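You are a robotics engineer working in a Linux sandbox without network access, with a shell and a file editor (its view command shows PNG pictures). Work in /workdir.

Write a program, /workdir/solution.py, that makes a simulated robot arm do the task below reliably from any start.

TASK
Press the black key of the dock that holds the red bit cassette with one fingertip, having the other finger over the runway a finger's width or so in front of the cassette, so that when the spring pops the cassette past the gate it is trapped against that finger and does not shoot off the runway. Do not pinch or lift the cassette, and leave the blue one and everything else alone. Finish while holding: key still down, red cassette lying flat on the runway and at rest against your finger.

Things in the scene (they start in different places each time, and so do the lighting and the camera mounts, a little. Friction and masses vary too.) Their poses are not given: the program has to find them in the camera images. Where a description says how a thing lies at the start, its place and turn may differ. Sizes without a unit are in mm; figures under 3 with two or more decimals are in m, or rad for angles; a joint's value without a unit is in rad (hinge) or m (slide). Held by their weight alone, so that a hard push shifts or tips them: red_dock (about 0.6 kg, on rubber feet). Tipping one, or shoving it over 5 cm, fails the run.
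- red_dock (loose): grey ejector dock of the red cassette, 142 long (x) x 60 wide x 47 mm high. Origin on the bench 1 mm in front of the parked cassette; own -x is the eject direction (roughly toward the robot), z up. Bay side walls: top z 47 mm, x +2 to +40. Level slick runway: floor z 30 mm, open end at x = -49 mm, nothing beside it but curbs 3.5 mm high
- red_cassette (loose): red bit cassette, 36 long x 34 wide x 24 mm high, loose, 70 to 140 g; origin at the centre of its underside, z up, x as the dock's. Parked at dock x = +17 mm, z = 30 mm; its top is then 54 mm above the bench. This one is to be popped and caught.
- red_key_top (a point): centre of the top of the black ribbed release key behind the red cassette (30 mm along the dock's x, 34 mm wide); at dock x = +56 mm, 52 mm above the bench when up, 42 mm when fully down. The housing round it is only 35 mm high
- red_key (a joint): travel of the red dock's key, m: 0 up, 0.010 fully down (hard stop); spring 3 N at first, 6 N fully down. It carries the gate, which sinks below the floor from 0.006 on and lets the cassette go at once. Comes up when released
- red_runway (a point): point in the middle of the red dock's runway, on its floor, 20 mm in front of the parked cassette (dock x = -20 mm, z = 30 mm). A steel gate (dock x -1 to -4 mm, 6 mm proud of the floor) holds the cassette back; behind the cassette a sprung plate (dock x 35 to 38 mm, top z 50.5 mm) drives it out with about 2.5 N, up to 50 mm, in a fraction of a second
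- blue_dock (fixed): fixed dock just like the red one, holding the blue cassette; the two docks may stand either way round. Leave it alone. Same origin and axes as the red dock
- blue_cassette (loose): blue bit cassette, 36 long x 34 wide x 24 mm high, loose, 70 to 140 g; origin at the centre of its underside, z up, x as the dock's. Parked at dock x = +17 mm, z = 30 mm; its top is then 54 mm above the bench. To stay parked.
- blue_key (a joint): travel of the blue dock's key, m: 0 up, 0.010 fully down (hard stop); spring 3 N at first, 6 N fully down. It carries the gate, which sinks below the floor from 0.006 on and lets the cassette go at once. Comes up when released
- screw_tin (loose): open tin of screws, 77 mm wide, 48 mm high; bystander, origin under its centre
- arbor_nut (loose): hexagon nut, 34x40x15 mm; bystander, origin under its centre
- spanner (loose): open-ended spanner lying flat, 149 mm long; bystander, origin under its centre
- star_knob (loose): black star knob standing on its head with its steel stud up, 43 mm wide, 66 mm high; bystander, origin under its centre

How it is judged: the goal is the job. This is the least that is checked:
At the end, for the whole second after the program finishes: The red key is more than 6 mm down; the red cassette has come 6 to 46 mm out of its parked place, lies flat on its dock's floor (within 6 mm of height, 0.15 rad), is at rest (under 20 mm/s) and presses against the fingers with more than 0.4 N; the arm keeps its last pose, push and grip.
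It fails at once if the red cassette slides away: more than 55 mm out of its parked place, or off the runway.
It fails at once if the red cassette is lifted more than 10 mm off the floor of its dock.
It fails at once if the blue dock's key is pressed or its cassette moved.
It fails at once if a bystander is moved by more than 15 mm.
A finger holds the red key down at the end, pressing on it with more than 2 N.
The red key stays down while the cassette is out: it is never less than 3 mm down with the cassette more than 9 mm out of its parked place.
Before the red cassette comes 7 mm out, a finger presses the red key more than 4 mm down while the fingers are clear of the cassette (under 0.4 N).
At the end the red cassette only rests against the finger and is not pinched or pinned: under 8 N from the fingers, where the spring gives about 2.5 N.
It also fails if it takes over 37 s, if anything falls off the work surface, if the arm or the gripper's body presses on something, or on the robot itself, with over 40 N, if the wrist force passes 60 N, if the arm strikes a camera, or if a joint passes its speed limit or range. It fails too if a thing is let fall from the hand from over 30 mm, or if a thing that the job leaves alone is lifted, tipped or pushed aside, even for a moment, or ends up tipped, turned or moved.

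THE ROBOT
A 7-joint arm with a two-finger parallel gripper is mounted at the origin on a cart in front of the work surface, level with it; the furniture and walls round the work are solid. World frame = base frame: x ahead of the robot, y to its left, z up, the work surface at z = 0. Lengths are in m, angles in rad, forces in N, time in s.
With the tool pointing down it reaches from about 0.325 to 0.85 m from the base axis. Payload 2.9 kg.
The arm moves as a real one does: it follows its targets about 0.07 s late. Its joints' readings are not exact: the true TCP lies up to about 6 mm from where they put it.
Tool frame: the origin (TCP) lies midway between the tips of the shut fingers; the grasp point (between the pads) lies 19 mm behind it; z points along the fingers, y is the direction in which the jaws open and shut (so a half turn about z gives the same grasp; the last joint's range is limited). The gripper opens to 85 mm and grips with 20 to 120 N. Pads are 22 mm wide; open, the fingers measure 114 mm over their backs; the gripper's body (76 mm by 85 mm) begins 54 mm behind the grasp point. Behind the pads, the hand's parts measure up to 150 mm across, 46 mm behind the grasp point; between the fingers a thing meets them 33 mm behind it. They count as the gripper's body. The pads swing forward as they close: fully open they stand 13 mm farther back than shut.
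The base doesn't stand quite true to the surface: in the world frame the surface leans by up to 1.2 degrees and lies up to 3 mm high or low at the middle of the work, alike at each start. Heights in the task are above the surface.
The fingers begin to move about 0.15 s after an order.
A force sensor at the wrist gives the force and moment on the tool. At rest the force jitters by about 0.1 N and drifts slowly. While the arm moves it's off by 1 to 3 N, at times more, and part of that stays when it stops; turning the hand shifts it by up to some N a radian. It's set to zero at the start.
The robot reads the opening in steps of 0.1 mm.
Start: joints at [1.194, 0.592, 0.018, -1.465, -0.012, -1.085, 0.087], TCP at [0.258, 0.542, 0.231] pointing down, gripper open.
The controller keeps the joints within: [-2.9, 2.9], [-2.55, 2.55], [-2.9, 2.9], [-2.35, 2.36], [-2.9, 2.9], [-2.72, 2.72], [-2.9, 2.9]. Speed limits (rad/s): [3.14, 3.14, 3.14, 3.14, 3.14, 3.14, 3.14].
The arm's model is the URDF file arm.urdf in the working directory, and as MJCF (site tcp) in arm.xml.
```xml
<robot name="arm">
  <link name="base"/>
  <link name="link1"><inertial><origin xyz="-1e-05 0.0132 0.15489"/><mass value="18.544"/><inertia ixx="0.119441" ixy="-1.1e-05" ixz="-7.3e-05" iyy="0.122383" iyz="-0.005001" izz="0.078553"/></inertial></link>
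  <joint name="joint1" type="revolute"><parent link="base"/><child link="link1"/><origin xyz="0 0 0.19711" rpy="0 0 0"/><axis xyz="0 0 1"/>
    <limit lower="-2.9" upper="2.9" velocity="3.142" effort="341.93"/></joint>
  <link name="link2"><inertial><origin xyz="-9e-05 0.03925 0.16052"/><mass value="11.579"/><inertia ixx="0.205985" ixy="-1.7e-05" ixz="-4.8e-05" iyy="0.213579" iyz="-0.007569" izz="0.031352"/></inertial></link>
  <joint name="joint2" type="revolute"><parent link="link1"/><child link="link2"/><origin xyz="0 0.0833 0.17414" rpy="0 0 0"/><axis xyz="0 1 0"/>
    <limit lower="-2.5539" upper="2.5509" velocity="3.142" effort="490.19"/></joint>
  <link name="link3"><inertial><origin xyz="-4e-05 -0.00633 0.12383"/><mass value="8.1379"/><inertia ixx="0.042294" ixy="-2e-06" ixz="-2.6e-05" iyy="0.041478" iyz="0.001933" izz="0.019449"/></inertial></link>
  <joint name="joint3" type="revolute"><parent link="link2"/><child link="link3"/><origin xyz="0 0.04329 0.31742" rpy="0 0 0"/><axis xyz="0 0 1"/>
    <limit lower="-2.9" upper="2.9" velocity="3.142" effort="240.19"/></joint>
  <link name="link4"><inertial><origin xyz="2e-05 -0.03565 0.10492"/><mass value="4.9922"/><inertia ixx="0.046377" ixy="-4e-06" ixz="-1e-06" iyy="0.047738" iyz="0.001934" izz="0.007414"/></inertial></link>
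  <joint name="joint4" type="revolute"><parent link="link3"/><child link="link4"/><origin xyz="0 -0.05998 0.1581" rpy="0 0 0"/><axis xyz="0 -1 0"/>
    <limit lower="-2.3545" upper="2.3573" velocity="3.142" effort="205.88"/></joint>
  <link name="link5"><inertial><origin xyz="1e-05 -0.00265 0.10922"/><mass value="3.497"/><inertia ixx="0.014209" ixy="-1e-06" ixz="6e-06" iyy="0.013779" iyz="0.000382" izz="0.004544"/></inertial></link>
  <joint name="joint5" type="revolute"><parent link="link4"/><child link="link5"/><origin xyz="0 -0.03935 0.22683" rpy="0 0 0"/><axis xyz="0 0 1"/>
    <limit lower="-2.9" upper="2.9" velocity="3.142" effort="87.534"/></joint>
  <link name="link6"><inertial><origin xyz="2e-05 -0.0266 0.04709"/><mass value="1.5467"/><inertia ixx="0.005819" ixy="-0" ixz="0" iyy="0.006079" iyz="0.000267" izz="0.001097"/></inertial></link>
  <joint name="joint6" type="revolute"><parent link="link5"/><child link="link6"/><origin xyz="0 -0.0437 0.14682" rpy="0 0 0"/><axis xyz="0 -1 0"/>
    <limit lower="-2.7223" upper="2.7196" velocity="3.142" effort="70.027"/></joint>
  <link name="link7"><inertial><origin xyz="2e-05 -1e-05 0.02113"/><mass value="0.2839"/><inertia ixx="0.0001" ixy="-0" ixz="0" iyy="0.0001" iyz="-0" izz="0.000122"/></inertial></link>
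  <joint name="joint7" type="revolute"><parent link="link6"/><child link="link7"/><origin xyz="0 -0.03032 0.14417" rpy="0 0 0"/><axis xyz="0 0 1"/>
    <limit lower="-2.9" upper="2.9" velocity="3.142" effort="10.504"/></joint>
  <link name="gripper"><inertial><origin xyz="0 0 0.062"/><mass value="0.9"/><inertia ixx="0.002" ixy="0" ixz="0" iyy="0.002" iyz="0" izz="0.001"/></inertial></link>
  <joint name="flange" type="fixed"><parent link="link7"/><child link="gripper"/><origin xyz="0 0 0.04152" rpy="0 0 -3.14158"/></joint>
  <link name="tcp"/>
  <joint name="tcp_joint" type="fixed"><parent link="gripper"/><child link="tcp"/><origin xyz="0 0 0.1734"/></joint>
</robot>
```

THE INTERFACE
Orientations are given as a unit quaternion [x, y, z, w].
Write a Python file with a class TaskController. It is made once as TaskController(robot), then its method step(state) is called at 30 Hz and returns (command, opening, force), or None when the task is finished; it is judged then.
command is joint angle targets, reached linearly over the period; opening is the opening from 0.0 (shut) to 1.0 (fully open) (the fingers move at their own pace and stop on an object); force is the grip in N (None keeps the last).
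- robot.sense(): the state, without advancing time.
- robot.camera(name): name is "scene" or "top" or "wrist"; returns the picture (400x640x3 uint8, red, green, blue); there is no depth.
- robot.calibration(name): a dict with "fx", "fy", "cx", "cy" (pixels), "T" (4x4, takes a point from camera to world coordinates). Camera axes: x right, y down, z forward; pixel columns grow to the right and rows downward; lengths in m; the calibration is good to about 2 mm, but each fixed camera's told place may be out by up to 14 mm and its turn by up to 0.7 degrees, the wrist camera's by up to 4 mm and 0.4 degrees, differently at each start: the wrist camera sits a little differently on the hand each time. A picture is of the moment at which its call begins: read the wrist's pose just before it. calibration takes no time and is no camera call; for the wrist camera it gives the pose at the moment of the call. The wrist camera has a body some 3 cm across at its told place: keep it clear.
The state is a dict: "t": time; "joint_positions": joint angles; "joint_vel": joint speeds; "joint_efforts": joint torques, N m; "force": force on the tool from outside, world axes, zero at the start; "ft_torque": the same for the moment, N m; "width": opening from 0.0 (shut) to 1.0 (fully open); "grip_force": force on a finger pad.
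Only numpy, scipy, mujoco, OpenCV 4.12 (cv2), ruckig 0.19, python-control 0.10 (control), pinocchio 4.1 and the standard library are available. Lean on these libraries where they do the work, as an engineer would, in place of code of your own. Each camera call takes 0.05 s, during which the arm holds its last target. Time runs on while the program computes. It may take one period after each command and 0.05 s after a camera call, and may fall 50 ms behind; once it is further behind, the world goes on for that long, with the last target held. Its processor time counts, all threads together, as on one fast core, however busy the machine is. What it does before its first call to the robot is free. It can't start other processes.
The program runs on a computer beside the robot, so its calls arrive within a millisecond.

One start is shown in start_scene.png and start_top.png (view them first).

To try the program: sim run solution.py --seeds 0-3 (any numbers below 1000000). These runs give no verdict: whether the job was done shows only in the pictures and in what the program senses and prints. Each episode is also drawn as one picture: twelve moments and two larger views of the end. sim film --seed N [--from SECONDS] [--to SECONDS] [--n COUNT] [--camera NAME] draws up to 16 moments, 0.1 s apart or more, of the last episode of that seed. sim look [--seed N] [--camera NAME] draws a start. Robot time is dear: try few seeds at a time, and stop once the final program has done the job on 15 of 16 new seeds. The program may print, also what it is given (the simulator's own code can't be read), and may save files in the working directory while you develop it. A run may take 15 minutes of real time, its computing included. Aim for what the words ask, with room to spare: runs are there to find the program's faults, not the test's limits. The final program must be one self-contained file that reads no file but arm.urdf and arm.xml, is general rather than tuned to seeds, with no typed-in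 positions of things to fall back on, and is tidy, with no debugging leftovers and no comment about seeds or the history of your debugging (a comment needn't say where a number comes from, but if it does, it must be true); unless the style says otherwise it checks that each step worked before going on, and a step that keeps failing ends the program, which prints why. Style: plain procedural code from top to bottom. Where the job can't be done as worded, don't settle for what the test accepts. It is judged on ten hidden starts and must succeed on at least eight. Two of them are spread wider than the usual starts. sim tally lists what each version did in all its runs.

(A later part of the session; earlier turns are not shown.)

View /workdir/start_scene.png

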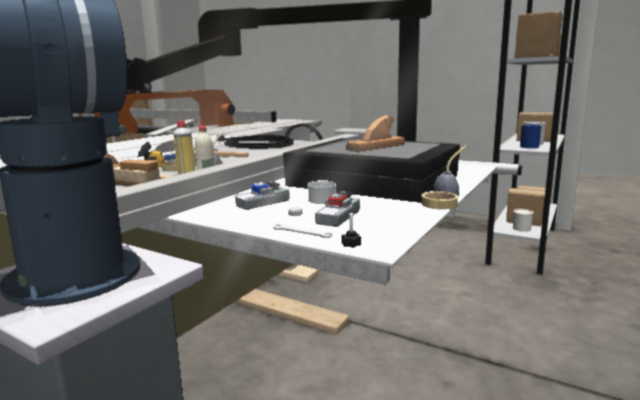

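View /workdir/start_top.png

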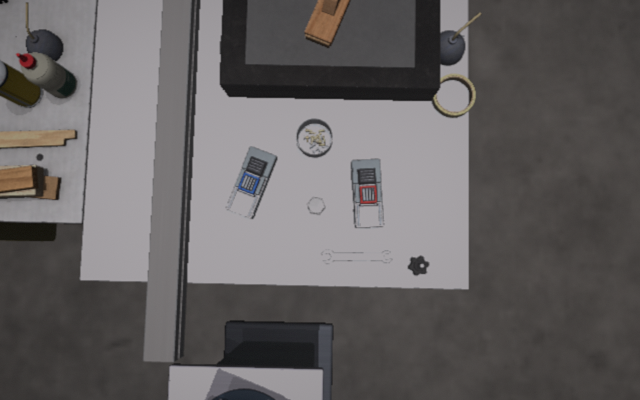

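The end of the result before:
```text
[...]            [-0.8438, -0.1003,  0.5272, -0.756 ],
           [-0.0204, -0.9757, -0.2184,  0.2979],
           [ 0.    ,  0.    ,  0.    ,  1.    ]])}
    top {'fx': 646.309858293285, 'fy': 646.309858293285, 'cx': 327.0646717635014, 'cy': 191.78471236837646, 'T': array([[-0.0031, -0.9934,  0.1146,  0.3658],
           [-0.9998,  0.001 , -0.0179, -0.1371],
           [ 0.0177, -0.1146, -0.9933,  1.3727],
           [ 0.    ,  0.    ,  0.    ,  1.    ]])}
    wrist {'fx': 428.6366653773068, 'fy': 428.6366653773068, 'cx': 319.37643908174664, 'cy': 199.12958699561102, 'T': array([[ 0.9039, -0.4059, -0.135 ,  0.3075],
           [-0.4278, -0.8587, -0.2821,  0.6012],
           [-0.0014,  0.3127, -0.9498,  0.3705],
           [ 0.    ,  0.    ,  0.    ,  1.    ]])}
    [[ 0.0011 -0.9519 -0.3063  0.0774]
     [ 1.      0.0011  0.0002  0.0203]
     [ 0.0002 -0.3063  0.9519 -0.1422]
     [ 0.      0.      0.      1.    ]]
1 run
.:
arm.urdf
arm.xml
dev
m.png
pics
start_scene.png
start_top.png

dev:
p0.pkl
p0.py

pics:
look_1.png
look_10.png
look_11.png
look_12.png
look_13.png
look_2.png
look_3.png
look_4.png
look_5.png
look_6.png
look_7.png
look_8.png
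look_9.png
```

```bash
cd /workdir; cat > dev/top.py <<'E'
import cv2,numpy as np,pickle
o=pickle.load(open('dev/p0.pkl','rb'))
c,im=o['top']
def bp(c,u,v,z):
    d=c['T'][:3,:3]@np.array([(u-c['cx'])/c['fx'],(v-c['cy'])/c['fy'],1]);p=c['T'][:3,3]
    return p+d*(z-p[2])/d[2]
for uv in [(468,286),(80,284),(186,284),(188,150),(225,97),(436,98),(253,191),(401,158),(25,62)]: print(uv,bp(c,*uv,0).round(3))
cv2.imwrite('m.png',np.vstack([cv2.resize(im[80:300,130:480,::-1],None,fx=4,fy=4,interpolation=cv2.INTER_CUBIC),cv2.resize(o['scene'][1][110:300,110:460,::-1],None,fx=4,fy=4,interpolation=cv2.INTER_CUBIC)]))
E
python3 dev/top.py
```

View /workdir/m.png

```text
(468, 286) [ 0.324 -0.459  0.   ]
(80, 284) [0.331 0.355 0.   ]
(186, 284) [0.33  0.134 0.   ]
(188, 150) [0.615 0.136 0.   ]
(225, 97) [0.731 0.059 0.   ]
(436, 98) [ 0.73 -0.4   0.  ]
(253, 191) [ 0.526 -0.004  0.   ]
(401, 158) [ 0.597 -0.322  0.   ]
(25, 62) [0.808 0.493 0.   ]
```

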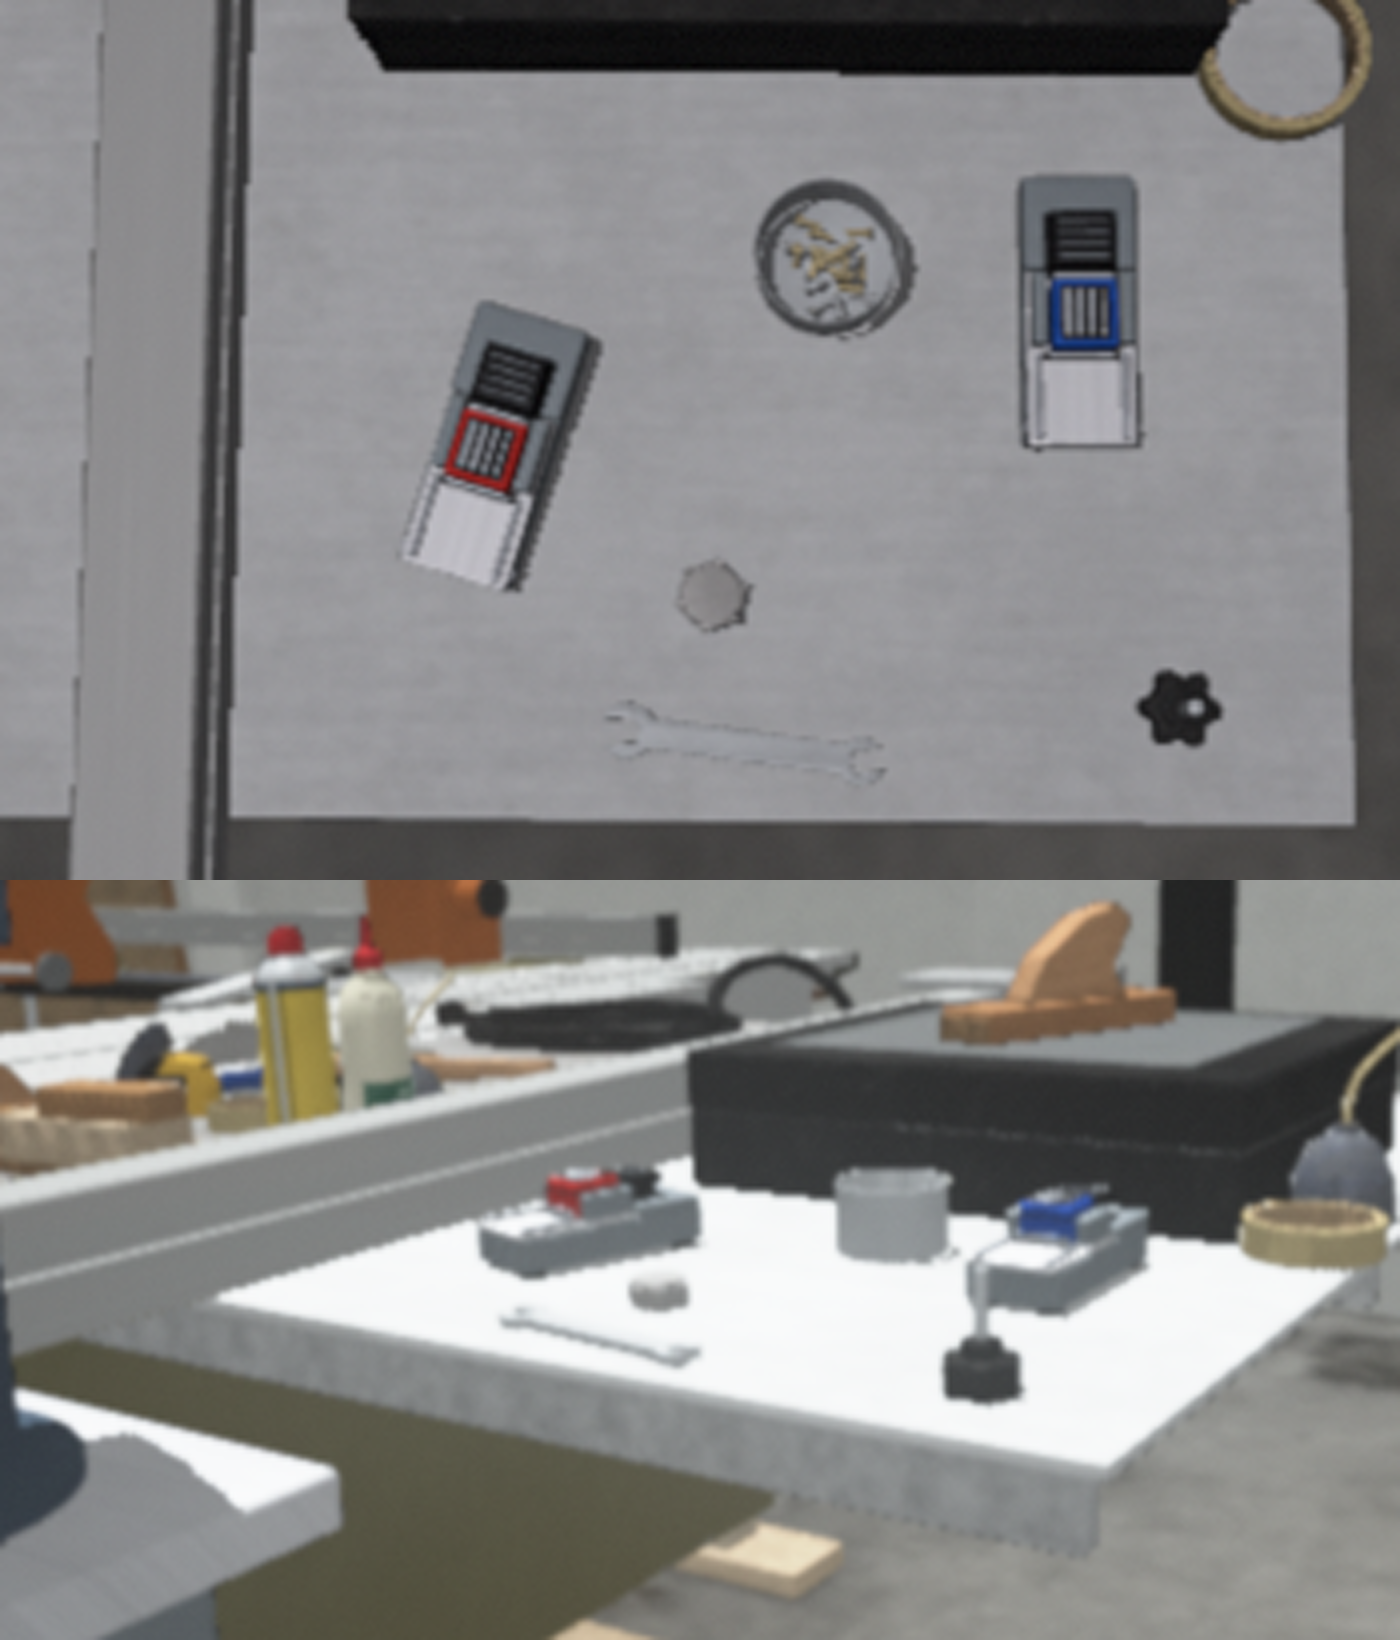

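```bash
cd /workdir; cat > dev/p1.py <<'E'
import numpy as np, mujoco, pickle, cv2, time
from scipy.spatial.transform import Rotation as Rot
np.set_printoptions(precision=4,suppress=True)
DT=1/30
M=mujoco.MjModel.from_xml_path('arm.xml'); D=mujoco.MjData(M)
def fk(q):
    D.qpos[:]=q; mujoco.mj_kinematics(M,D)
    return D.site_xpos[0].copy(), D.site_xmat[0].reshape(3,3).copy()
def ik(p,R,q):
    q=q.copy();J=np.zeros((6,7))
    for _ in range(100):
        p0,R0=fk(q); e=np.r_[p-p0,Rot.from_matrix(R@R0.T).as_rotvec()]
        if np.linalg.norm(e)<1e-6: break
        mujoco.mj_comPos(M,D); mujoco.mj_jacSite(M,D,J[:3],J[3:],0)
        J[:,2]=0
        dq=J.T@np.linalg.solve(J@J.T+1e-6*np.eye(6),e)
        q+=dq*min(1,.3/np.abs(dq).max())
    return q
def bp(c,u,v,z):
    d=c['T'][:3,:3]@np.array([(u-c['cx'])/c['fx'],(v-c['cy'])/c['fy'],1]);p=c['T'][:3,3]
    return p+d*(z-p[2])/d[2]
def script(r):
    c=r.calibration('top'); im=r.camera('top'); log=[('top',c,im,r.sense())]
    f=im.astype(int); red=((f[...,0]>1.7*f[...,1])&(f[...,0]>1.7*f[...,2])&(f[...,0]>50)); red[:,:180]=0; red[:90]=0
    v,u=np.nonzero(red); p=bp(c,u.mean(),v.mean(),.054)
    g=cv2.blur(f.max(2).astype(np.float32),(9,9))
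    an=np.linspace(-1.2,1.2,61)
    a=an[np.argmin([g[int(round(v.mean()-19*np.cos(a))),int(round(u.mean()-19*np.sin(a)))] for a in an])]
    print(p,a)
    R=Rot.from_euler('z',a).as_matrix()@np.array([[0,-1,0],[-1,0,0],[0,0,-1.]])
    q=r.sense()['joint_positions'].copy()
    for z,o,T in [(.22,1,2.5),(.16,.82,.8),(.11,.82,.8),(.085,.82,.6),(.11,0,1.2),(.11,.5,.8),(.11,1,.8)]:
        q1=ik(np.r_[p[:2],z],R,q); n=int(T/DT)
        for i in range(1,n+1):
            s=i/n; s=s**3*(10-15*s+6*s*s)
            yield q+(q1-q)*s,o,20
        q=q1
        for i in range(10): yield q,o,20
        st=r.sense(); c=r.calibration('wrist'); log.append(('wrist',c,r.camera('wrist'),st)); print(q,st['joint_positions']-q,st['width'],st['force'])
    pickle.dump(log,open('dev/p1_%d.pkl'%(time.time()*10),'wb'))
class TaskController:
    def __init__(s,robot): s.g=script(robot)
    def step(s,st): return next(s.g,None)
E
sim run dev/p1.py --seeds 0; python3 -c "
import pickle,glob,cv2,numpy as np
l=pickle.load(open(sorted(glob.glob('dev/p1_*.pkl'))[-1],'rb'))
ims=[x[2][...,::-1] for x in l]
cv2.imwrite('m.png',np.vstack([np.hstack(ims[i:i+2]) for i in (0,2,4,6)]))"
```

View /workdir/m.png

```text
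seed 0: ran (11.53 s)
  peaks (forces smoothed over 0.04 s; joint_speed as a share of its limit): {'wrist_N': 1.31, 'joint_speed': 0.98}
  printed:
    [ 0.5167 -0.006   0.054 ] -0.6
    [ 0.0649  0.4543  0.0197 -1.7414 -0.0107 -0.9459 -4.0235] [ 0.0009 -0.0003 -0.0002  0.0001  0.     -0.0003  1.1236] 1.000117096018735 [-0.7709 -0.7445 -0.2533]
    [ 0.0651  0.5366  0.0197 -1.8033 -0.014  -0.8018 -4.0206] [-0.0005  0.0003  0.     -0.0002  0.0008  0.0001  1.1206] 0.8204918032786884 [-0.9732 -0.4339  0.0397]
    [ 0.0652  0.6161  0.0197 -1.8397 -0.018  -0.686  -4.0172] [-0.0007  0.0022  0.0002 -0.     -0.0002  0.0001  1.1172] 0.8204918032786884 [-1.0873 -1.0008 -0.2089]
    [ 0.0652  0.659   0.0197 -1.8527 -0.0205 -0.6301 -4.015 ] [-0.0007  0.0027  0.0003 -0.0003  0.0001  0.0001  1.115 ] 0.8204918032786884 [-0.9413 -0.5786 -0.233 ]
    [ 0.0652  0.6161  0.0197 -1.8397 -0.018  -0.686  -4.0172] [ 0.0008 -0.0001  0.0002 -0.0001 -0.0023  0.0001  1.1172] 0.0 [-0.5605 -0.404  -0.2681]
    [ 0.0652  0.6161  0.0197 -1.8397 -0.018  -0.686  -4.0172] [ 0.0009 -0.0001  0.0002 -0.      0.0011  0.0001  1.1172] 0.49929742388758774 [-0.7882 -0.724  -0.0918]
    [ 0.0652  0.6161  0.0197 -1.8397 -0.018  -0.686  -4.0172] [ 0.0008 -0.0001  0.0001 -0.      0.0011  0.0001  1.1173] 1.000117096018735 [-0.815  -0.8535 -0.1135]
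seed 0 drawn, picture: /workdir/pics/film_2_0.png
1 run
```

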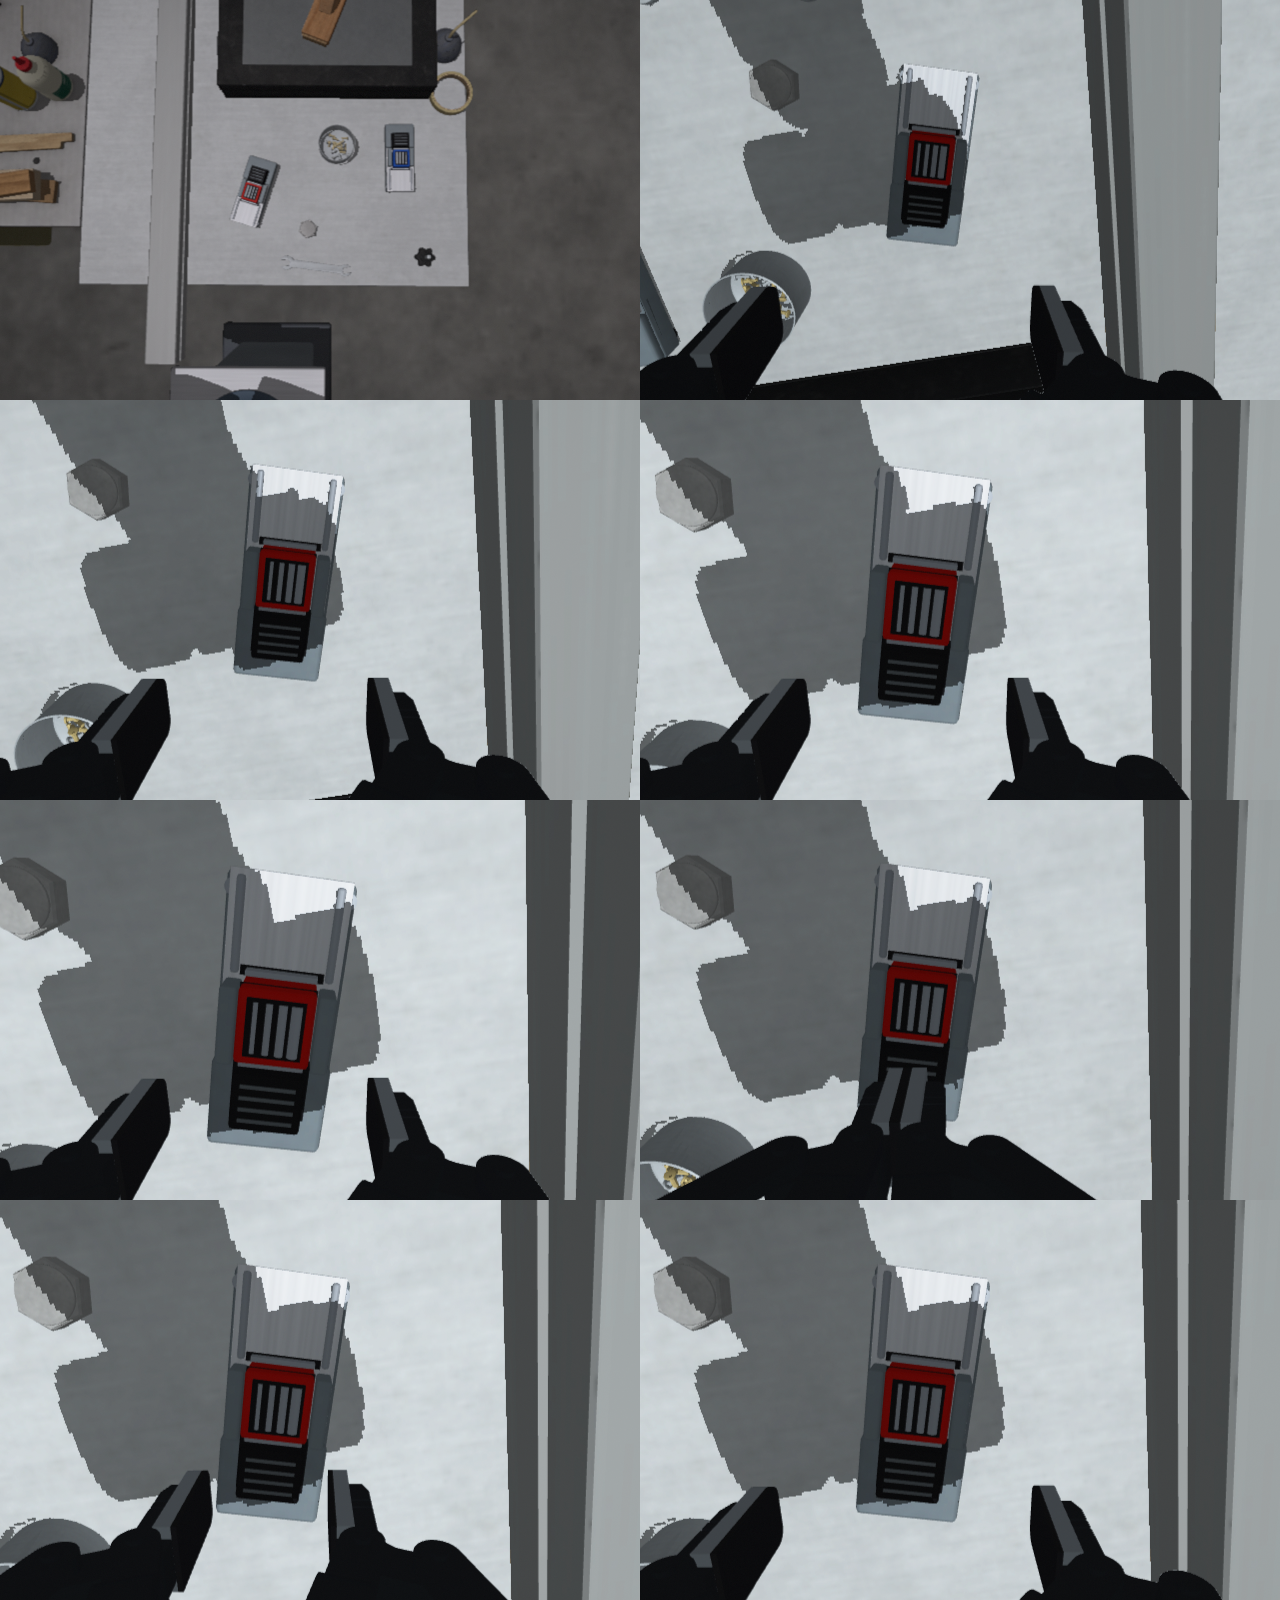

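```bash
cd /workdir; cat > dev/a.py <<'E'
import sys;sys.path.insert(0,'dev')
from p1 import *
import glob
l=pickle.load(open(sorted(glob.glob('dev/p1_*.pkl'))[-1],'rb'))
for n,c,im,st in l[1:]:
    p,R=fk(st['joint_positions']);T=np.eye(4);T[:3,:3]=R;T[:3,3]=p
    X=np.linalg.inv(T)@c['T'];print(X[:3,3],Rot.from_matrix(X[:3,:3]).as_rotvec(),c['T'][:3,3],p)
im=l[4][2]
cv2.imwrite('m.png',cv2.resize((255*(im[50:400,100:460,::-1]/255)**.6).astype(np.uint8),None,fx=3.5,fy=3.5,interpolation=cv2.INTER_CUBIC))
print(im[170:345:2,270].tolist())
print(im[225,225:325:2].tolist())
E
python3 dev/a.py
```

View /workdir/m.png

```text
[ 0.0774  0.0204 -0.1422] [-0.2443 -0.2443  1.556 ] [0.4432 0.0263 0.3624] [ 0.5166 -0.0056  0.2202]
[ 0.0774  0.0204 -0.1422] [-0.2443 -0.2443  1.5559] [0.443  0.0257 0.302 ] [ 0.5164 -0.006   0.1598]
[ 0.0775  0.0204 -0.1422] [-0.2443 -0.2442  1.5559] [0.4428 0.0252 0.2512] [ 0.5161 -0.0063  0.1088]
[ 0.0774  0.0204 -0.1422] [-0.2443 -0.2443  1.5559] [0.4424 0.0252 0.2259] [ 0.5157 -0.0062  0.0835]
[ 0.0774  0.0204 -0.1422] [-0.2443 -0.2443  1.5559] [0.4431 0.0255 0.2522] [ 0.5168 -0.006   0.1101]
[ 0.0775  0.0204 -0.1422] [-0.2443 -0.2442  1.5559] [0.443  0.0262 0.2522] [ 0.5166 -0.0052  0.11  ]
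[ 0.0775  0.0204 -0.1422] [-0.2443 -0.2442  1.5559] [0.443  0.0261 0.2522] [ 0.5166 -0.0052  0.11  ]
[[55, 58, 63], [69, 74, 80], [76, 80, 86], [75, 80, 86], [77, 64, 68], [83, 7, 4], [84, 5, 4], [71, 7, 6], [60, 8, 6], [84, 6, 4], [89, 6, 4], [94, 6, 4], [94, 7, 5], [95, 7, 5], [87, 8, 5], [10, 10, 11], [10, 11, 11], [51, 54, 58], [75, 79, 85], [74, 79, 84], [73, 78, 84], [73, 78, 83], [72, 78, 84], [73, 78, 83], [73, 78, 83], [70, 74, 81], [70, 75, 79], [67, 71, 78], [67, 72, 76], [60, 63, 69], [49, 51, 56], [33, 35, 38], [20, 21, 23], [9, 10, 11], [8, 8, 10], [10, 9, 10], [8, 10, 11], [10, 10, 11], [9, 9, 10], [10, 10, 11], [10, 10, 11], [9, 9, 11], [10, 11, 12], [8, 9, 9], [9, 9, 11], [93, 6, 4], [93, 6, 3], [90, 6, 4], [75, 66, 70], [72, 77, 83], [17, 17, 19], [8, 9, 10], [8, 8, 10], [7, 7, 8], [9, 9, 10], [10, 10, 11], [9, 8, 11], [10, 10, 10], [10, 11, 11], [41, 46, 48], [45, 49, 52], [10, 11, 12], [11, 11, 12], [9, 10, 11], [12, 11, 14], [43, 48, 51], [42, 45, 48], [9, 9, 10], [10, 10, 11], [10, 11, 13], [25, 28, 30], [44, 49, 52], [35, 38, 40], [10, 10, 10], [9, 10, 11], [10, 11, 11], [37, 40, 43], [44, 49, 52], [10, 10, 12], [10, 10, 12], [10, 10, 11], [78, 88, 94], [127, 141, 151], [126, 141, 152], [127, 141, 151], [125, 141, 150], [125, 140, 149], [123, 140, 149]]
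[[58, 64, 69], [57, 63, 68], [57, 63, 69], [56, 62, 66], [52, 58, 63], [61, 37, 40], [91, 6, 3], [93, 6, 5], [95, 6, 4], [90, 6, 4], [8, 9, 10], [10, 10, 11], [10, 9, 10], [55, 59, 63], [74, 79, 85], [67, 73, 77], [9, 9, 10], [9, 9, 10], [10, 10, 11], [19, 20, 21], [73, 77, 83], [74, 79, 85], [74, 79, 84], [20, 22, 23], [10, 9, 10], [9, 9, 10], [55, 59, 63], [73, 78, 83], [74, 79, 85], [73, 78, 84], [66, 71, 76], [10, 10, 12], [25, 27, 29], [72, 76, 82], [74, 77, 84], [74, 79, 85], [75, 80, 85], [73, 78, 83], [20, 21, 22], [12, 10, 12], [94, 7, 5], [94, 5, 4], [94, 7, 5], [90, 6, 5], [83, 34, 34], [50, 55, 59], [55, 62, 66], [58, 64, 70], [57, 64, 68], [57, 64, 68]]
```

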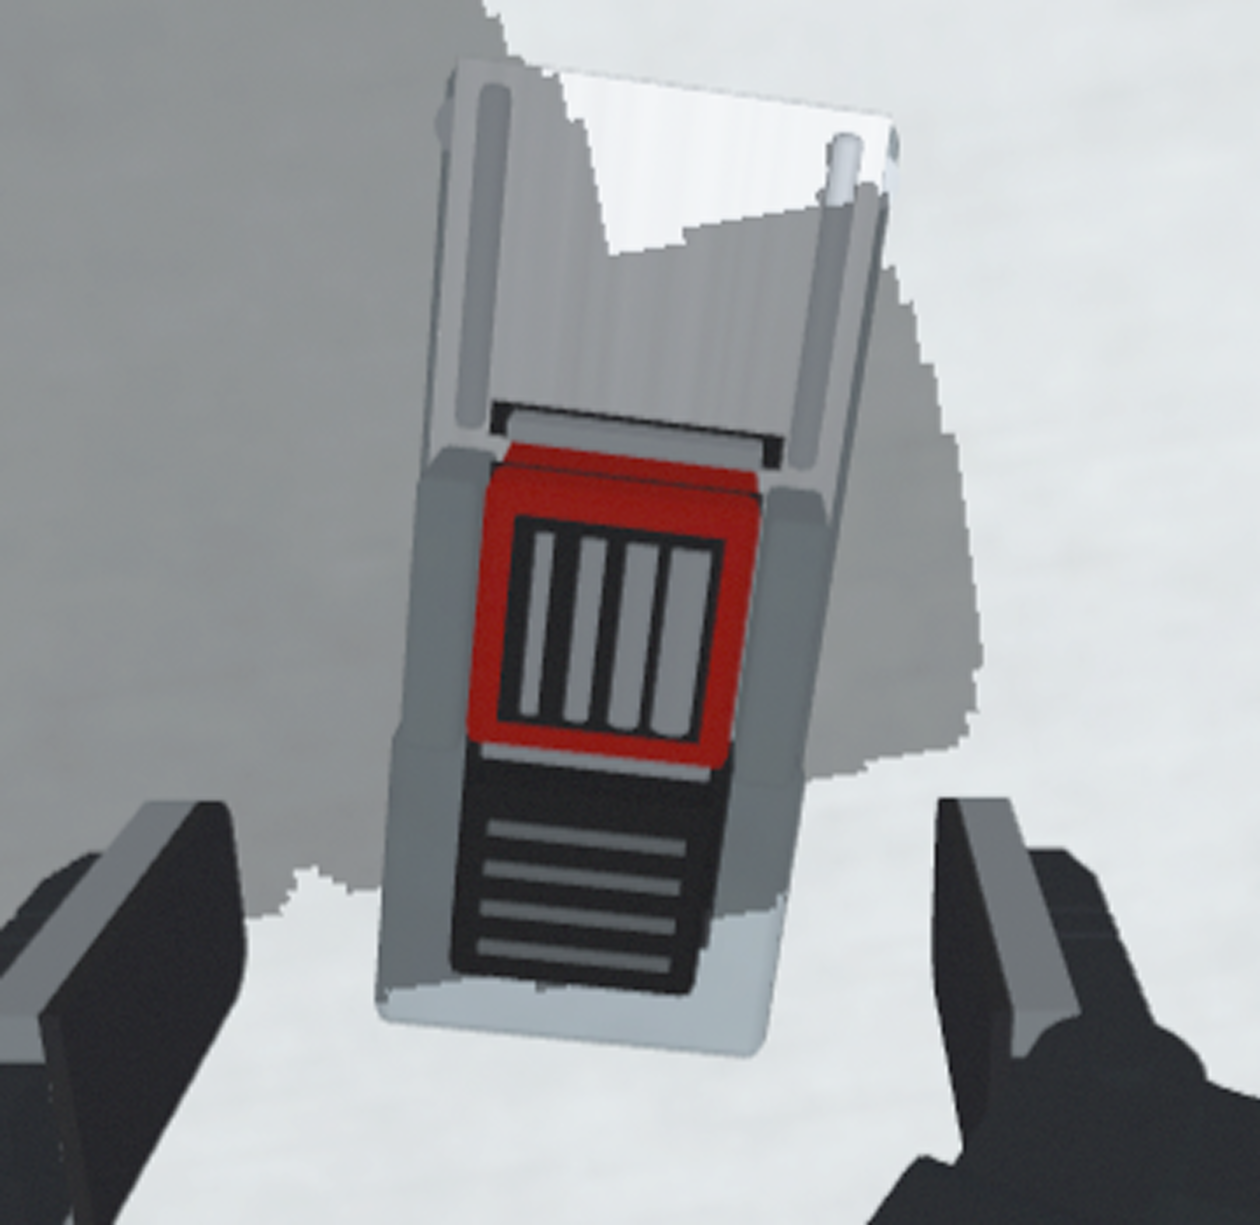

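```bash
cd /workdir; cat > solution.py <<'E'
"""Press the red dock's key with one finger and catch the cassette with the other.

The top camera finds the red cassette and the wrist camera measures it from
straight above. The open hand then comes down astride it, feels for the key,
pushes it to its stop and checks in a picture that the cassette was caught.

Lengths are in m, angles in rad, forces in N. The steps are generators that
yield one joint target per control period; do_task() runs them in order.
"""
import cv2
import mujoco
import numpy as np
import ruckig
from scipy.spatial.transform import Rotation

DT = 1 / 30
UP = np.array([0.0, 0.0, 1.0])

# The dock: x is measured along its own axis, z above the bench.
CASSETTE_X = 0.017
CASSETTE_LENGTH = 0.036
CASSETTE_SIDE = 0.035           # mean of its length and width
CASSETTE_TOP = 0.054
KEY_X = 0.056
KEY_TOP = 0.052
KEY_TRAVEL = 0.010

# The hand.
FULL_GAP = 0.085
GAP = 0.072                     # between the pads, throughout
GRIP = 60.0
TIP_SETBACK = 0.0085            # fingertips behind the TCP at this gap
TIP_THICKNESS = 0.007
TILT = 0.08                     # sets the catching tip about 6 mm below the pressing tip
PRESS_X = KEY_X - TIP_THICKNESS / 2     # inner face of the pressing finger
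CATCH_X = PRESS_X - GAP                 # inner face of the catching finger

# Looking and pressing.
REACH = (0.30, 0.85)
FAR_VIEW_Z = 0.22               # TCP heights
NEAR_VIEW_Z = 0.16
HEIGHT_MARGIN = 0.020           # the key is sought this far above and below its nominal height
TOUCH_FORCE = 1.8               # below the key's preload
HOLD_FORCE = 9.0                # above the key's spring, so the key is on its stop
ATTEMPTS = 3

MODEL = mujoco.MjModel.from_xml_path("arm.xml")
DATA = mujoco.MjData(MODEL)


class TaskFailed(Exception):
    """A step did not work and there is no safe way to go on."""


# ---------------------------------------------------------------- kinematics

def tcp_pose(q):
    DATA.qpos[:] = q
    mujoco.mj_kinematics(MODEL, DATA)
    return DATA.site("tcp").xpos.copy(), DATA.site("tcp").xmat.reshape(3, 3).copy()


def solve_joints(position, rotation, guess):
    """Joint angles for a TCP pose, near the guess and with joint 3 left as it is."""
    q = guess.copy()
    jacobian = np.zeros((6, 7))
    for _ in range(60):
        p, r = tcp_pose(q)
        error = np.r_[position - p, Rotation.from_matrix(rotation @ r.T).as_rotvec()]
        if np.linalg.norm(error) < 1e-6:
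            if np.all(np.abs(q) < np.abs(MODEL.jnt_range).min(axis=1) - 0.05):
                return q
            break
        mujoco.mj_comPos(MODEL, DATA)
        mujoco.mj_jacSite(MODEL, DATA, jacobian[:3], jacobian[3:], MODEL.site("tcp").id)
        jacobian[:, 2] = 0.0
        step = np.linalg.lstsq(jacobian, error, rcond=1e-4)[0]
        q += step / max(1.0, np.abs(step).max() / 0.3)
    raise TaskFailed(f"the hand cannot reach {position.round(3)}")


def dock_axis(heading):
    return np.array([np.cos(heading), np.sin(heading), 0.0])


def hand_rotation(heading, tilt=0.0):
    """Hand down, jaws along the dock (tool y towards the runway), camera on its right."""
    down = np.array([[0.0, -1.0, 0.0], [-1.0, 0.0, 0.0], [0.0, 0.0, -1.0]])
    return Rotation.from_euler("ZY", [heading, -tilt]).as_matrix() @ down


# -------------------------------------------------------------------- motion

def profile(start, goal, speed, acceleration):
    """Points on a jerk-limited straight path, one per period."""
    n = len(start)
    request = ruckig.InputParameter(n)
    request.current_position = list(start)
    request.target_position = list(goal)
    request.max_velocity = [speed] * n
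    request.max_acceleration = [acceleration] * n
    request.max_jerk = [6 * acceleration] * n
    request.synchronization = ruckig.Synchronization.Phase
    path = ruckig.Trajectory(n)
    ruckig.Ruckig(n).calculate(request, path)
    times = np.arange(DT, path.duration, DT)
    return [np.array(path.at_time(t)[0]) for t in times] + [np.array(goal)]


def wait(q, seconds):
    for _ in range(round(seconds / DT)):
        yield q


def settle(robot, q):
    """Hold the target and check that the arm has got there."""
    yield from wait(q, 0.3)
    miss = tcp_pose(robot.sense()["joint_positions"])[0] - tcp_pose(q)[0]
    if np.linalg.norm(miss) > 0.005:
        raise TaskFailed("the arm did not arrive where it was sent")


def move_to(robot, q, position, rotation):
    """Move in joint space, well above the bench. Returns the last target."""
    guess = q.copy()
    guess[0] = np.arctan2(position[1], position[0])
    guess[6] = guess[0] - np.arctan2(rotation[1, 0], rotation[0, 0])
    goal = solve_joints(position, rotation, guess)
    yield from profile(q, goal, 1.0, 2.0)
    yield from settle(robot, goal)
    return goal


def move_straight(robot, q, position):
    """Move the TCP along a line without turning the hand. Returns the last target."""
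    start, rotation = tcp_pose(q)
    for point in profile(start, position, 0.10, 0.3):
        q = solve_joints(point, rotation, q)
        yield q
    yield from settle(robot, q)
    return q


def lowered(q, distance):
    position, rotation = tcp_pose(q)
    return solve_joints(position - distance * UP, rotation, q)


def tcp_height(robot):
    return tcp_pose(robot.sense()["joint_positions"])[0][2]


def mean_force(robot, q, periods=6):
    readings = []
    for _ in range(periods):
        yield q
        readings.append(robot.sense()["force"])
    return np.mean(readings, axis=0)


# -------------------------------------------------------------------- vision

def take_picture(robot, name):
    calibration = robot.calibration(name)
    return robot.camera(name), calibration


def to_plane(calibration, pixels, z):
    """Where the rays through the pixels meet the level plane at height z."""
    c = calibration
    rays = np.c_[(pixels - [c["cx"], c["cy"]]) / [c["fx"], c["fy"]], np.ones(len(pixels))]
    rays = rays @ c["T"][:3, :3].T
    eye = c["T"][:3, 3]
    return eye + rays * (z - eye[2]) / rays[:, 2:]


def to_pixels(calibration, points):
    c = calibration
    local = (points - c["T"][:3, 3]) @ c["T"][:3, :3]
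    return local[:, :2] / local[:, 2:] * [c["fx"], c["fy"]] + [c["cx"], c["cy"]]


def red_outlines(image, calibration, z):
    """Outlines of the red patches in the picture, as points on the plane at height z."""
    hue, saturation, value = cv2.split(cv2.cvtColor(image, cv2.COLOR_RGB2HSV))
    red = ((hue < 7) | (hue > 170)) & (saturation > 110) & (value > 30)
    red = cv2.morphologyEx(red.astype(np.uint8), cv2.MORPH_CLOSE, np.ones((5, 5), np.uint8))
    contours, _ = cv2.findContours(red, cv2.RETR_EXTERNAL, cv2.CHAIN_APPROX_NONE)
    return [to_plane(calibration, c[:, 0].astype(float), z) for c in contours if len(c) > 30]


def brightness_at(image, calibration, centre):
    """Median brightness of a key-sized level patch; infinite if it is out of view."""
    span = np.linspace(-0.010, 0.010, 9)
    points = centre + np.array([[x, y, 0.0] for x in span for y in span])
    u, v = np.round(to_pixels(calibration, points)).astype(int).T
    if min(u.min(), v.min()) < 0 or u.max() >= image.shape[1] or v.max() >= image.shape[0]:
        return np.inf
    return float(np.median(image[v, u].max(axis=1)))


def find_cassette(image, calibration):
    """Centre of the parked cassette's top and the dock's heading, or None.

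    The cassette is a red square of the right size with the black key beside it.
    """
    found = []
    for outline in red_outlines(image, calibration, CASSETTE_TOP):
        middle, sides, degrees = cv2.minAreaRect((1000 * outline[:, :2]).astype(np.float32))
        centre = np.r_[np.array(middle) / 1000, CASSETTE_TOP]
        misfit = np.abs(np.array(sides) / 1000 - CASSETTE_SIDE).max()
        if misfit > 0.009 or not REACH[0] < np.linalg.norm(centre[:2]) < REACH[1]:
            continue
        headings = (np.radians(degrees + 90 * np.arange(4)) + np.pi) % (2 * np.pi) - np.pi
        shades = [brightness_at(image, calibration, centre + (KEY_X - CASSETTE_X) * dock_axis(h))
                  for h in headings]
        key = int(np.argmin(shades))
        runway = (key + 2) % 4
        if shades[key] < 0.6 * shades[runway] < np.inf:
            found.append((misfit, centre, headings[key]))
    return min(found, key=lambda f: f[0])[1:] if found else None


def see_cassette(robot, q, camera):
    for _ in range(ATTEMPTS):
        found = find_cassette(*take_picture(robot, camera))
        if found is not None:
            return found
        yield from wait(q, 0.2)
    raise TaskFailed(f"the {camera} camera does not show the red cassette in its dock")


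def cassette_front(robot, origin, heading, z):
    """Dock x of the cassette's front face, its top being at height z."""
    outlines = red_outlines(*take_picture(robot, "wrist"), z)
    near = [o for o in outlines if np.linalg.norm((o.mean(axis=0) - origin)[:2]) < 0.07]
    if not near:
        raise TaskFailed("the red cassette is not to be seen between the fingers")
    return np.percentile((np.vstack(near) - origin) @ dock_axis(heading), 3)


# ------------------------------------------------------------ the task's steps

def measure_dock(robot, q, centre, heading):
    """Refine the cassette's pose with the wrist camera.

    Returns the last target, the dock's origin and its heading. The final view is from
    straight above, where neither the cassette's sides nor a height error shift its outline.
    """
    q = yield from move_to(robot, q, np.r_[centre[:2], FAR_VIEW_Z], hand_rotation(heading))
    centre, heading = yield from see_cassette(robot, q, "wrist")

    position, rotation = tcp_pose(robot.sense()["joint_positions"])
    camera_in_hand = rotation.T @ (robot.calibration("wrist")["T"][:3, 3] - position)
    for _ in range(ATTEMPTS):
        rotation = hand_rotation(heading)
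        # A little to the side, so that the whole cassette is well inside the picture.
        eye = centre + 0.012 * rotation[:, 0]
        position = np.r_[(eye - rotation @ camera_in_hand)[:2], NEAR_VIEW_Z]
        q = yield from move_to(robot, q, position, rotation)
        last_centre, last_heading = centre, heading
        centre, heading = yield from see_cassette(robot, q, "wrist")
        if np.linalg.norm(centre - last_centre) < 0.005 and abs(heading - last_heading) < 0.08:
            return q, np.r_[centre[:2], 0.0] - CASSETTE_X * dock_axis(heading), heading
    raise TaskFailed("the wrist camera's views of the cassette do not agree")


def straddle_cassette(robot, q, origin, heading):
    """Bring one fingertip over the key and the other over the runway."""
    if abs(robot.sense()["width"] * FULL_GAP - GAP) > 0.002:
        raise TaskFailed("the fingers did not take up their opening")
    rotation = hand_rotation(heading, TILT)
    tip = origin + PRESS_X * dock_axis(heading) + (KEY_TOP + HEIGHT_MARGIN) * UP
    position = tip - rotation @ [0.0, -GAP / 2, -TIP_SETBACK]
    q = yield from move_to(robot, q, np.r_[position[:2], NEAR_VIEW_Z], rotation)
    q = yield from move_straight(robot, q, position)
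    return q


def lower_until(robot, q, force, speed, distance):
    """Go down until the upward force reads `force`. Returns the last target and whether it did."""
    for _ in range(round(distance / (speed * DT))):
        if robot.sense()["force"][2] > force:
            return q, True
        q = lowered(q, speed * DT)
        yield q
    return q, False


def press_key(robot, q, unloaded):
    """Feel for the key and push it to its stop. Returns the last target and the key's travel."""
    q, touched = yield from lower_until(robot, q, unloaded + TOUCH_FORCE, 0.012, 2 * HEIGHT_MARGIN)
    if not touched:
        return q, 0.0
    touch_height = tcp_height(robot)
    q, _ = yield from lower_until(robot, q, unloaded + 2 * HOLD_FORCE, 0.008, 0.7 * KEY_TRAVEL)
    q, _ = yield from lower_until(robot, q, unloaded + HOLD_FORCE, 0.002, KEY_TRAVEL)
    yield from wait(q, 0.3)
    return q, touch_height - tcp_height(robot)


def do_task(robot):
    q = np.array(robot.sense()["joint_positions"])
    centre, heading = yield from see_cassette(robot, q, "top")
    q, origin, heading = yield from measure_dock(robot, q, centre, heading)
    q = yield from straddle_cassette(robot, q, origin, heading)
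    unloaded = (yield from mean_force(robot, q))[2]
    q, travel = yield from press_key(robot, q, unloaded)
    top = tcp_height(robot) + TIP_SETBACK + GAP / 2 * TILT + CASSETTE_TOP - KEY_TOP + travel
    front = cassette_front(robot, origin, heading, top)
    push = (yield from mean_force(robot, q))[2] - unloaded
    print(origin, heading, travel, top, front, push)


def commands(robot):
    try:
        for q in do_task(robot):
            yield q, GAP / FULL_GAP, GRIP
    except TaskFailed as reason:
        print(f"Stopped: {reason}.")


class TaskController:
    def __init__(self, robot):
        self.commands = commands(robot)

    def step(self, state):
        return next(self.commands, None)
E
cat > dev/mk.sh <<'E'
# logging wrapper round the solution
cat solution.py > dev/logged.py
cat >> dev/logged.py <<'F'

import pickle, time
_TC = TaskController
class _R:
    def __init__(s, r): s.r = r; s.pics = []
    def sense(s): return s.r.sense()
    def calibration(s, n): return s.r.calibration(n)
    def camera(s, n):
        c = s.r.calibration(n); st = s.r.sense(); im = s.r.camera(n); s.pics.append((n, c, im, st)); return im
class TaskController:
    def __init__(s, robot): s.r = _R(robot); s.c = _TC(s.r); s.log = []; s.tail = None
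    def step(s, st):
        if s.tail is None:
            o = s.c.step(st)
            if o is not None:
                s.log.append((st, o)); return o
            s.tail = 15
        s.tail -= 1
        if s.tail > 0 and s.log:
            s.log.append((st, s.log[-1][1])); return s.log[-1][1]
        s.r.camera('wrist')
        pickle.dump((s.log, s.r.pics), open('dev/log_%d.pkl' % (time.time() * 100), 'wb'))
F
E
cat > dev/t.py <<'E'
import sys;sys.path.insert(0,'.')
from solution import *
import pickle,glob
np.set_printoptions(precision=4,suppress=True)
c=pickle.load(open('dev/p0.pkl','rb'))['top'][0]
for i in [1,2,3,4,5,6,8,9,10,11,12,13]:
    im=cv2.imread(f'pics/look_{i}.png')[...,::-1].copy()
    print(i,find_cassette(im,c),[(np.round(o.mean(0),2),np.round(cv2.minAreaRect((1000*o[:,:2]).astype(np.float32))[1])) for o in red_outlines(im,c,.054)])
for n,c,im,st in pickle.load(open(sorted(glob.glob('dev/p1_*.pkl'))[-1],'rb')): print(n,find_cassette(im,c))
q=np.array([1.194, 0.592, 0.018, -1.465, -0.012, -1.085, 0.087])
for p,h in [((.52,0),-.3),((.65,.07),.7),((.45,-.4),-.8),((.45,.07),-.8),((.68,-.4),.8)]:
    R=hand_rotation(h,TILT);P=np.r_[p,.22];g=q.copy();g[0]=np.arctan2(P[1],P[0]);g[6]=g[0]-np.arctan2(R[1,0],R[0,0]);g=solve_joints(P,R,g)
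    pr=profile(q,g,1,2);print(g,len(pr)*DT,min(tcp_pose(x)[0][2] for x in pr))
print(hand_rotation(0,TILT))
E
python3 dev/t.py
```

```text
1 (array([ 0.5173, -0.0048,  0.054 ]), np.float64(-0.3084039079272092)) [(array([ 0.52, -0.  ,  0.05]), array([35., 35.])), (array([0.79, 0.47, 0.05]), array([44., 28.]))]
2 (array([ 0.4992, -0.2172,  0.054 ]), np.float64(0.291413173199099)) [(array([ 0.5 , -0.22,  0.05]), array([36., 36.])), (array([0.8 , 0.51, 0.05]), array([31., 25.]))]
3 (array([0.621 , 0.0213, 0.054 ]), np.float64(-0.22746445028724693)) [(array([0.62, 0.02, 0.05]), array([35., 36.])), (array([0.78, 0.49, 0.05]), array([31., 37.]))]
4 (array([ 0.574 , -0.3763,  0.054 ]), np.float64(0.05072634448144564)) [(array([ 0.57, -0.38,  0.05]), array([36., 36.])), (array([0.79, 0.48, 0.05]), array([33., 37.]))]
5 (array([ 0.5026, -0.0382,  0.054 ]), np.float64(-0.22104396837323037)) [(array([ 0.5 , -0.04,  0.05]), array([35., 35.])), (array([0.75, 0.51, 0.05]), array([31., 29.]))]
6 (array([ 0.4929, -0.2381,  0.054 ]), np.float64(-0.11256675927157822)) [(array([ 0.49, -0.24,  0.05]), array([34., 35.])), (array([0.77, 0.48, 0.05]), array([44., 26.]))]
8 (array([0.5034, 0.07  , 0.054 ]), np.float64(-0.09260050794703645)) [(array([0.5 , 0.07, 0.05]), array([33., 35.])), (array([0.81, 0.48, 0.05]), array([44., 27.]))]
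9 (array([ 0.5859, -0.2126,  0.054 ]), np.float64(-0.14383946100405254)) [(array([ 0.59, -0.21,  0.05]), array([35., 37.]))]
10 (array([0.5095, 0.0085, 0.054 ]), np.float64(0.18812972743434608)) [(array([0.51, 0.01, 0.05]), array([36., 35.])), (array([0.77, 0.5 , 0.05]), array([45., 28.]))]
11 (array([ 0.4797, -0.3378,  0.054 ]), np.float64(0.14847139721948555)) [(array([ 0.48, -0.34,  0.05]), array([35., 35.])), (array([0.8 , 0.46, 0.05]), array([30., 38.]))]
12 (array([0.6204, 0.0881, 0.054 ]), np.float64(-0.1957944049201359)) [(array([0.62, 0.09, 0.05]), array([34., 35.])), (array([0.78, 0.51, 0.05]), array([31., 29.]))]
13 (array([ 0.4545, -0.1089,  0.054 ]), np.float64(-0.2933229593063089)) [(array([ 0.45, -0.11,  0.05]), array([35., 35.])), (array([0.78, 0.48, 0.05]), array([44., 28.]))]
top (array([ 0.5173, -0.0048,  0.054 ]), np.float64(-0.3084039079272092))
wrist (array([ 0.5067, -0.0052,  0.054 ]), np.float64(-0.2770860656142595))
wrist (array([ 0.5061, -0.0045,  0.054 ]), np.float64(-0.2760643438620498))
wrist (array([ 0.5055, -0.0039,  0.054 ]), np.float64(-0.2734876023493449))
wrist (array([ 0.505 , -0.0035,  0.054 ]), np.float64(-0.27621787509889373))
wrist (array([ 0.5054, -0.0039,  0.054 ]), np.float64(-0.27407802516301416))
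wrist (array([ 0.5055, -0.0039,  0.054 ]), np.float64(-0.2732151609698281))
wrist (array([ 0.5055, -0.0039,  0.054 ]), np.float64(-0.27805066256108546))
[ 0.0987  0.4148  0.018  -1.8204 -0.0533 -0.8339  2.0201] 2.6 0.22000000000150086
[ 0.1455  0.6613  0.018  -1.365   0.0348 -1.047   1.0138] 1.7333333333333334 0.2199999999991726
[-0.6532  0.5562  0.018  -1.5708 -0.0278 -0.9359  1.7481] 2.533333333333333 0.22000000032664419
[ 0.2989  0.3231  0.018  -1.9776 -0.1073 -0.8086  2.7596] 3.3666666666666667 0.22000000057208757
[-0.5129  1.0308  0.018  -0.6219  0.062  -1.468   0.2613] 2.4 0.219999989518631
[[ 0.     -0.9968  0.0799]
 [-1.      0.      0.    ]
 [ 0.     -0.0799 -0.9968]]
```

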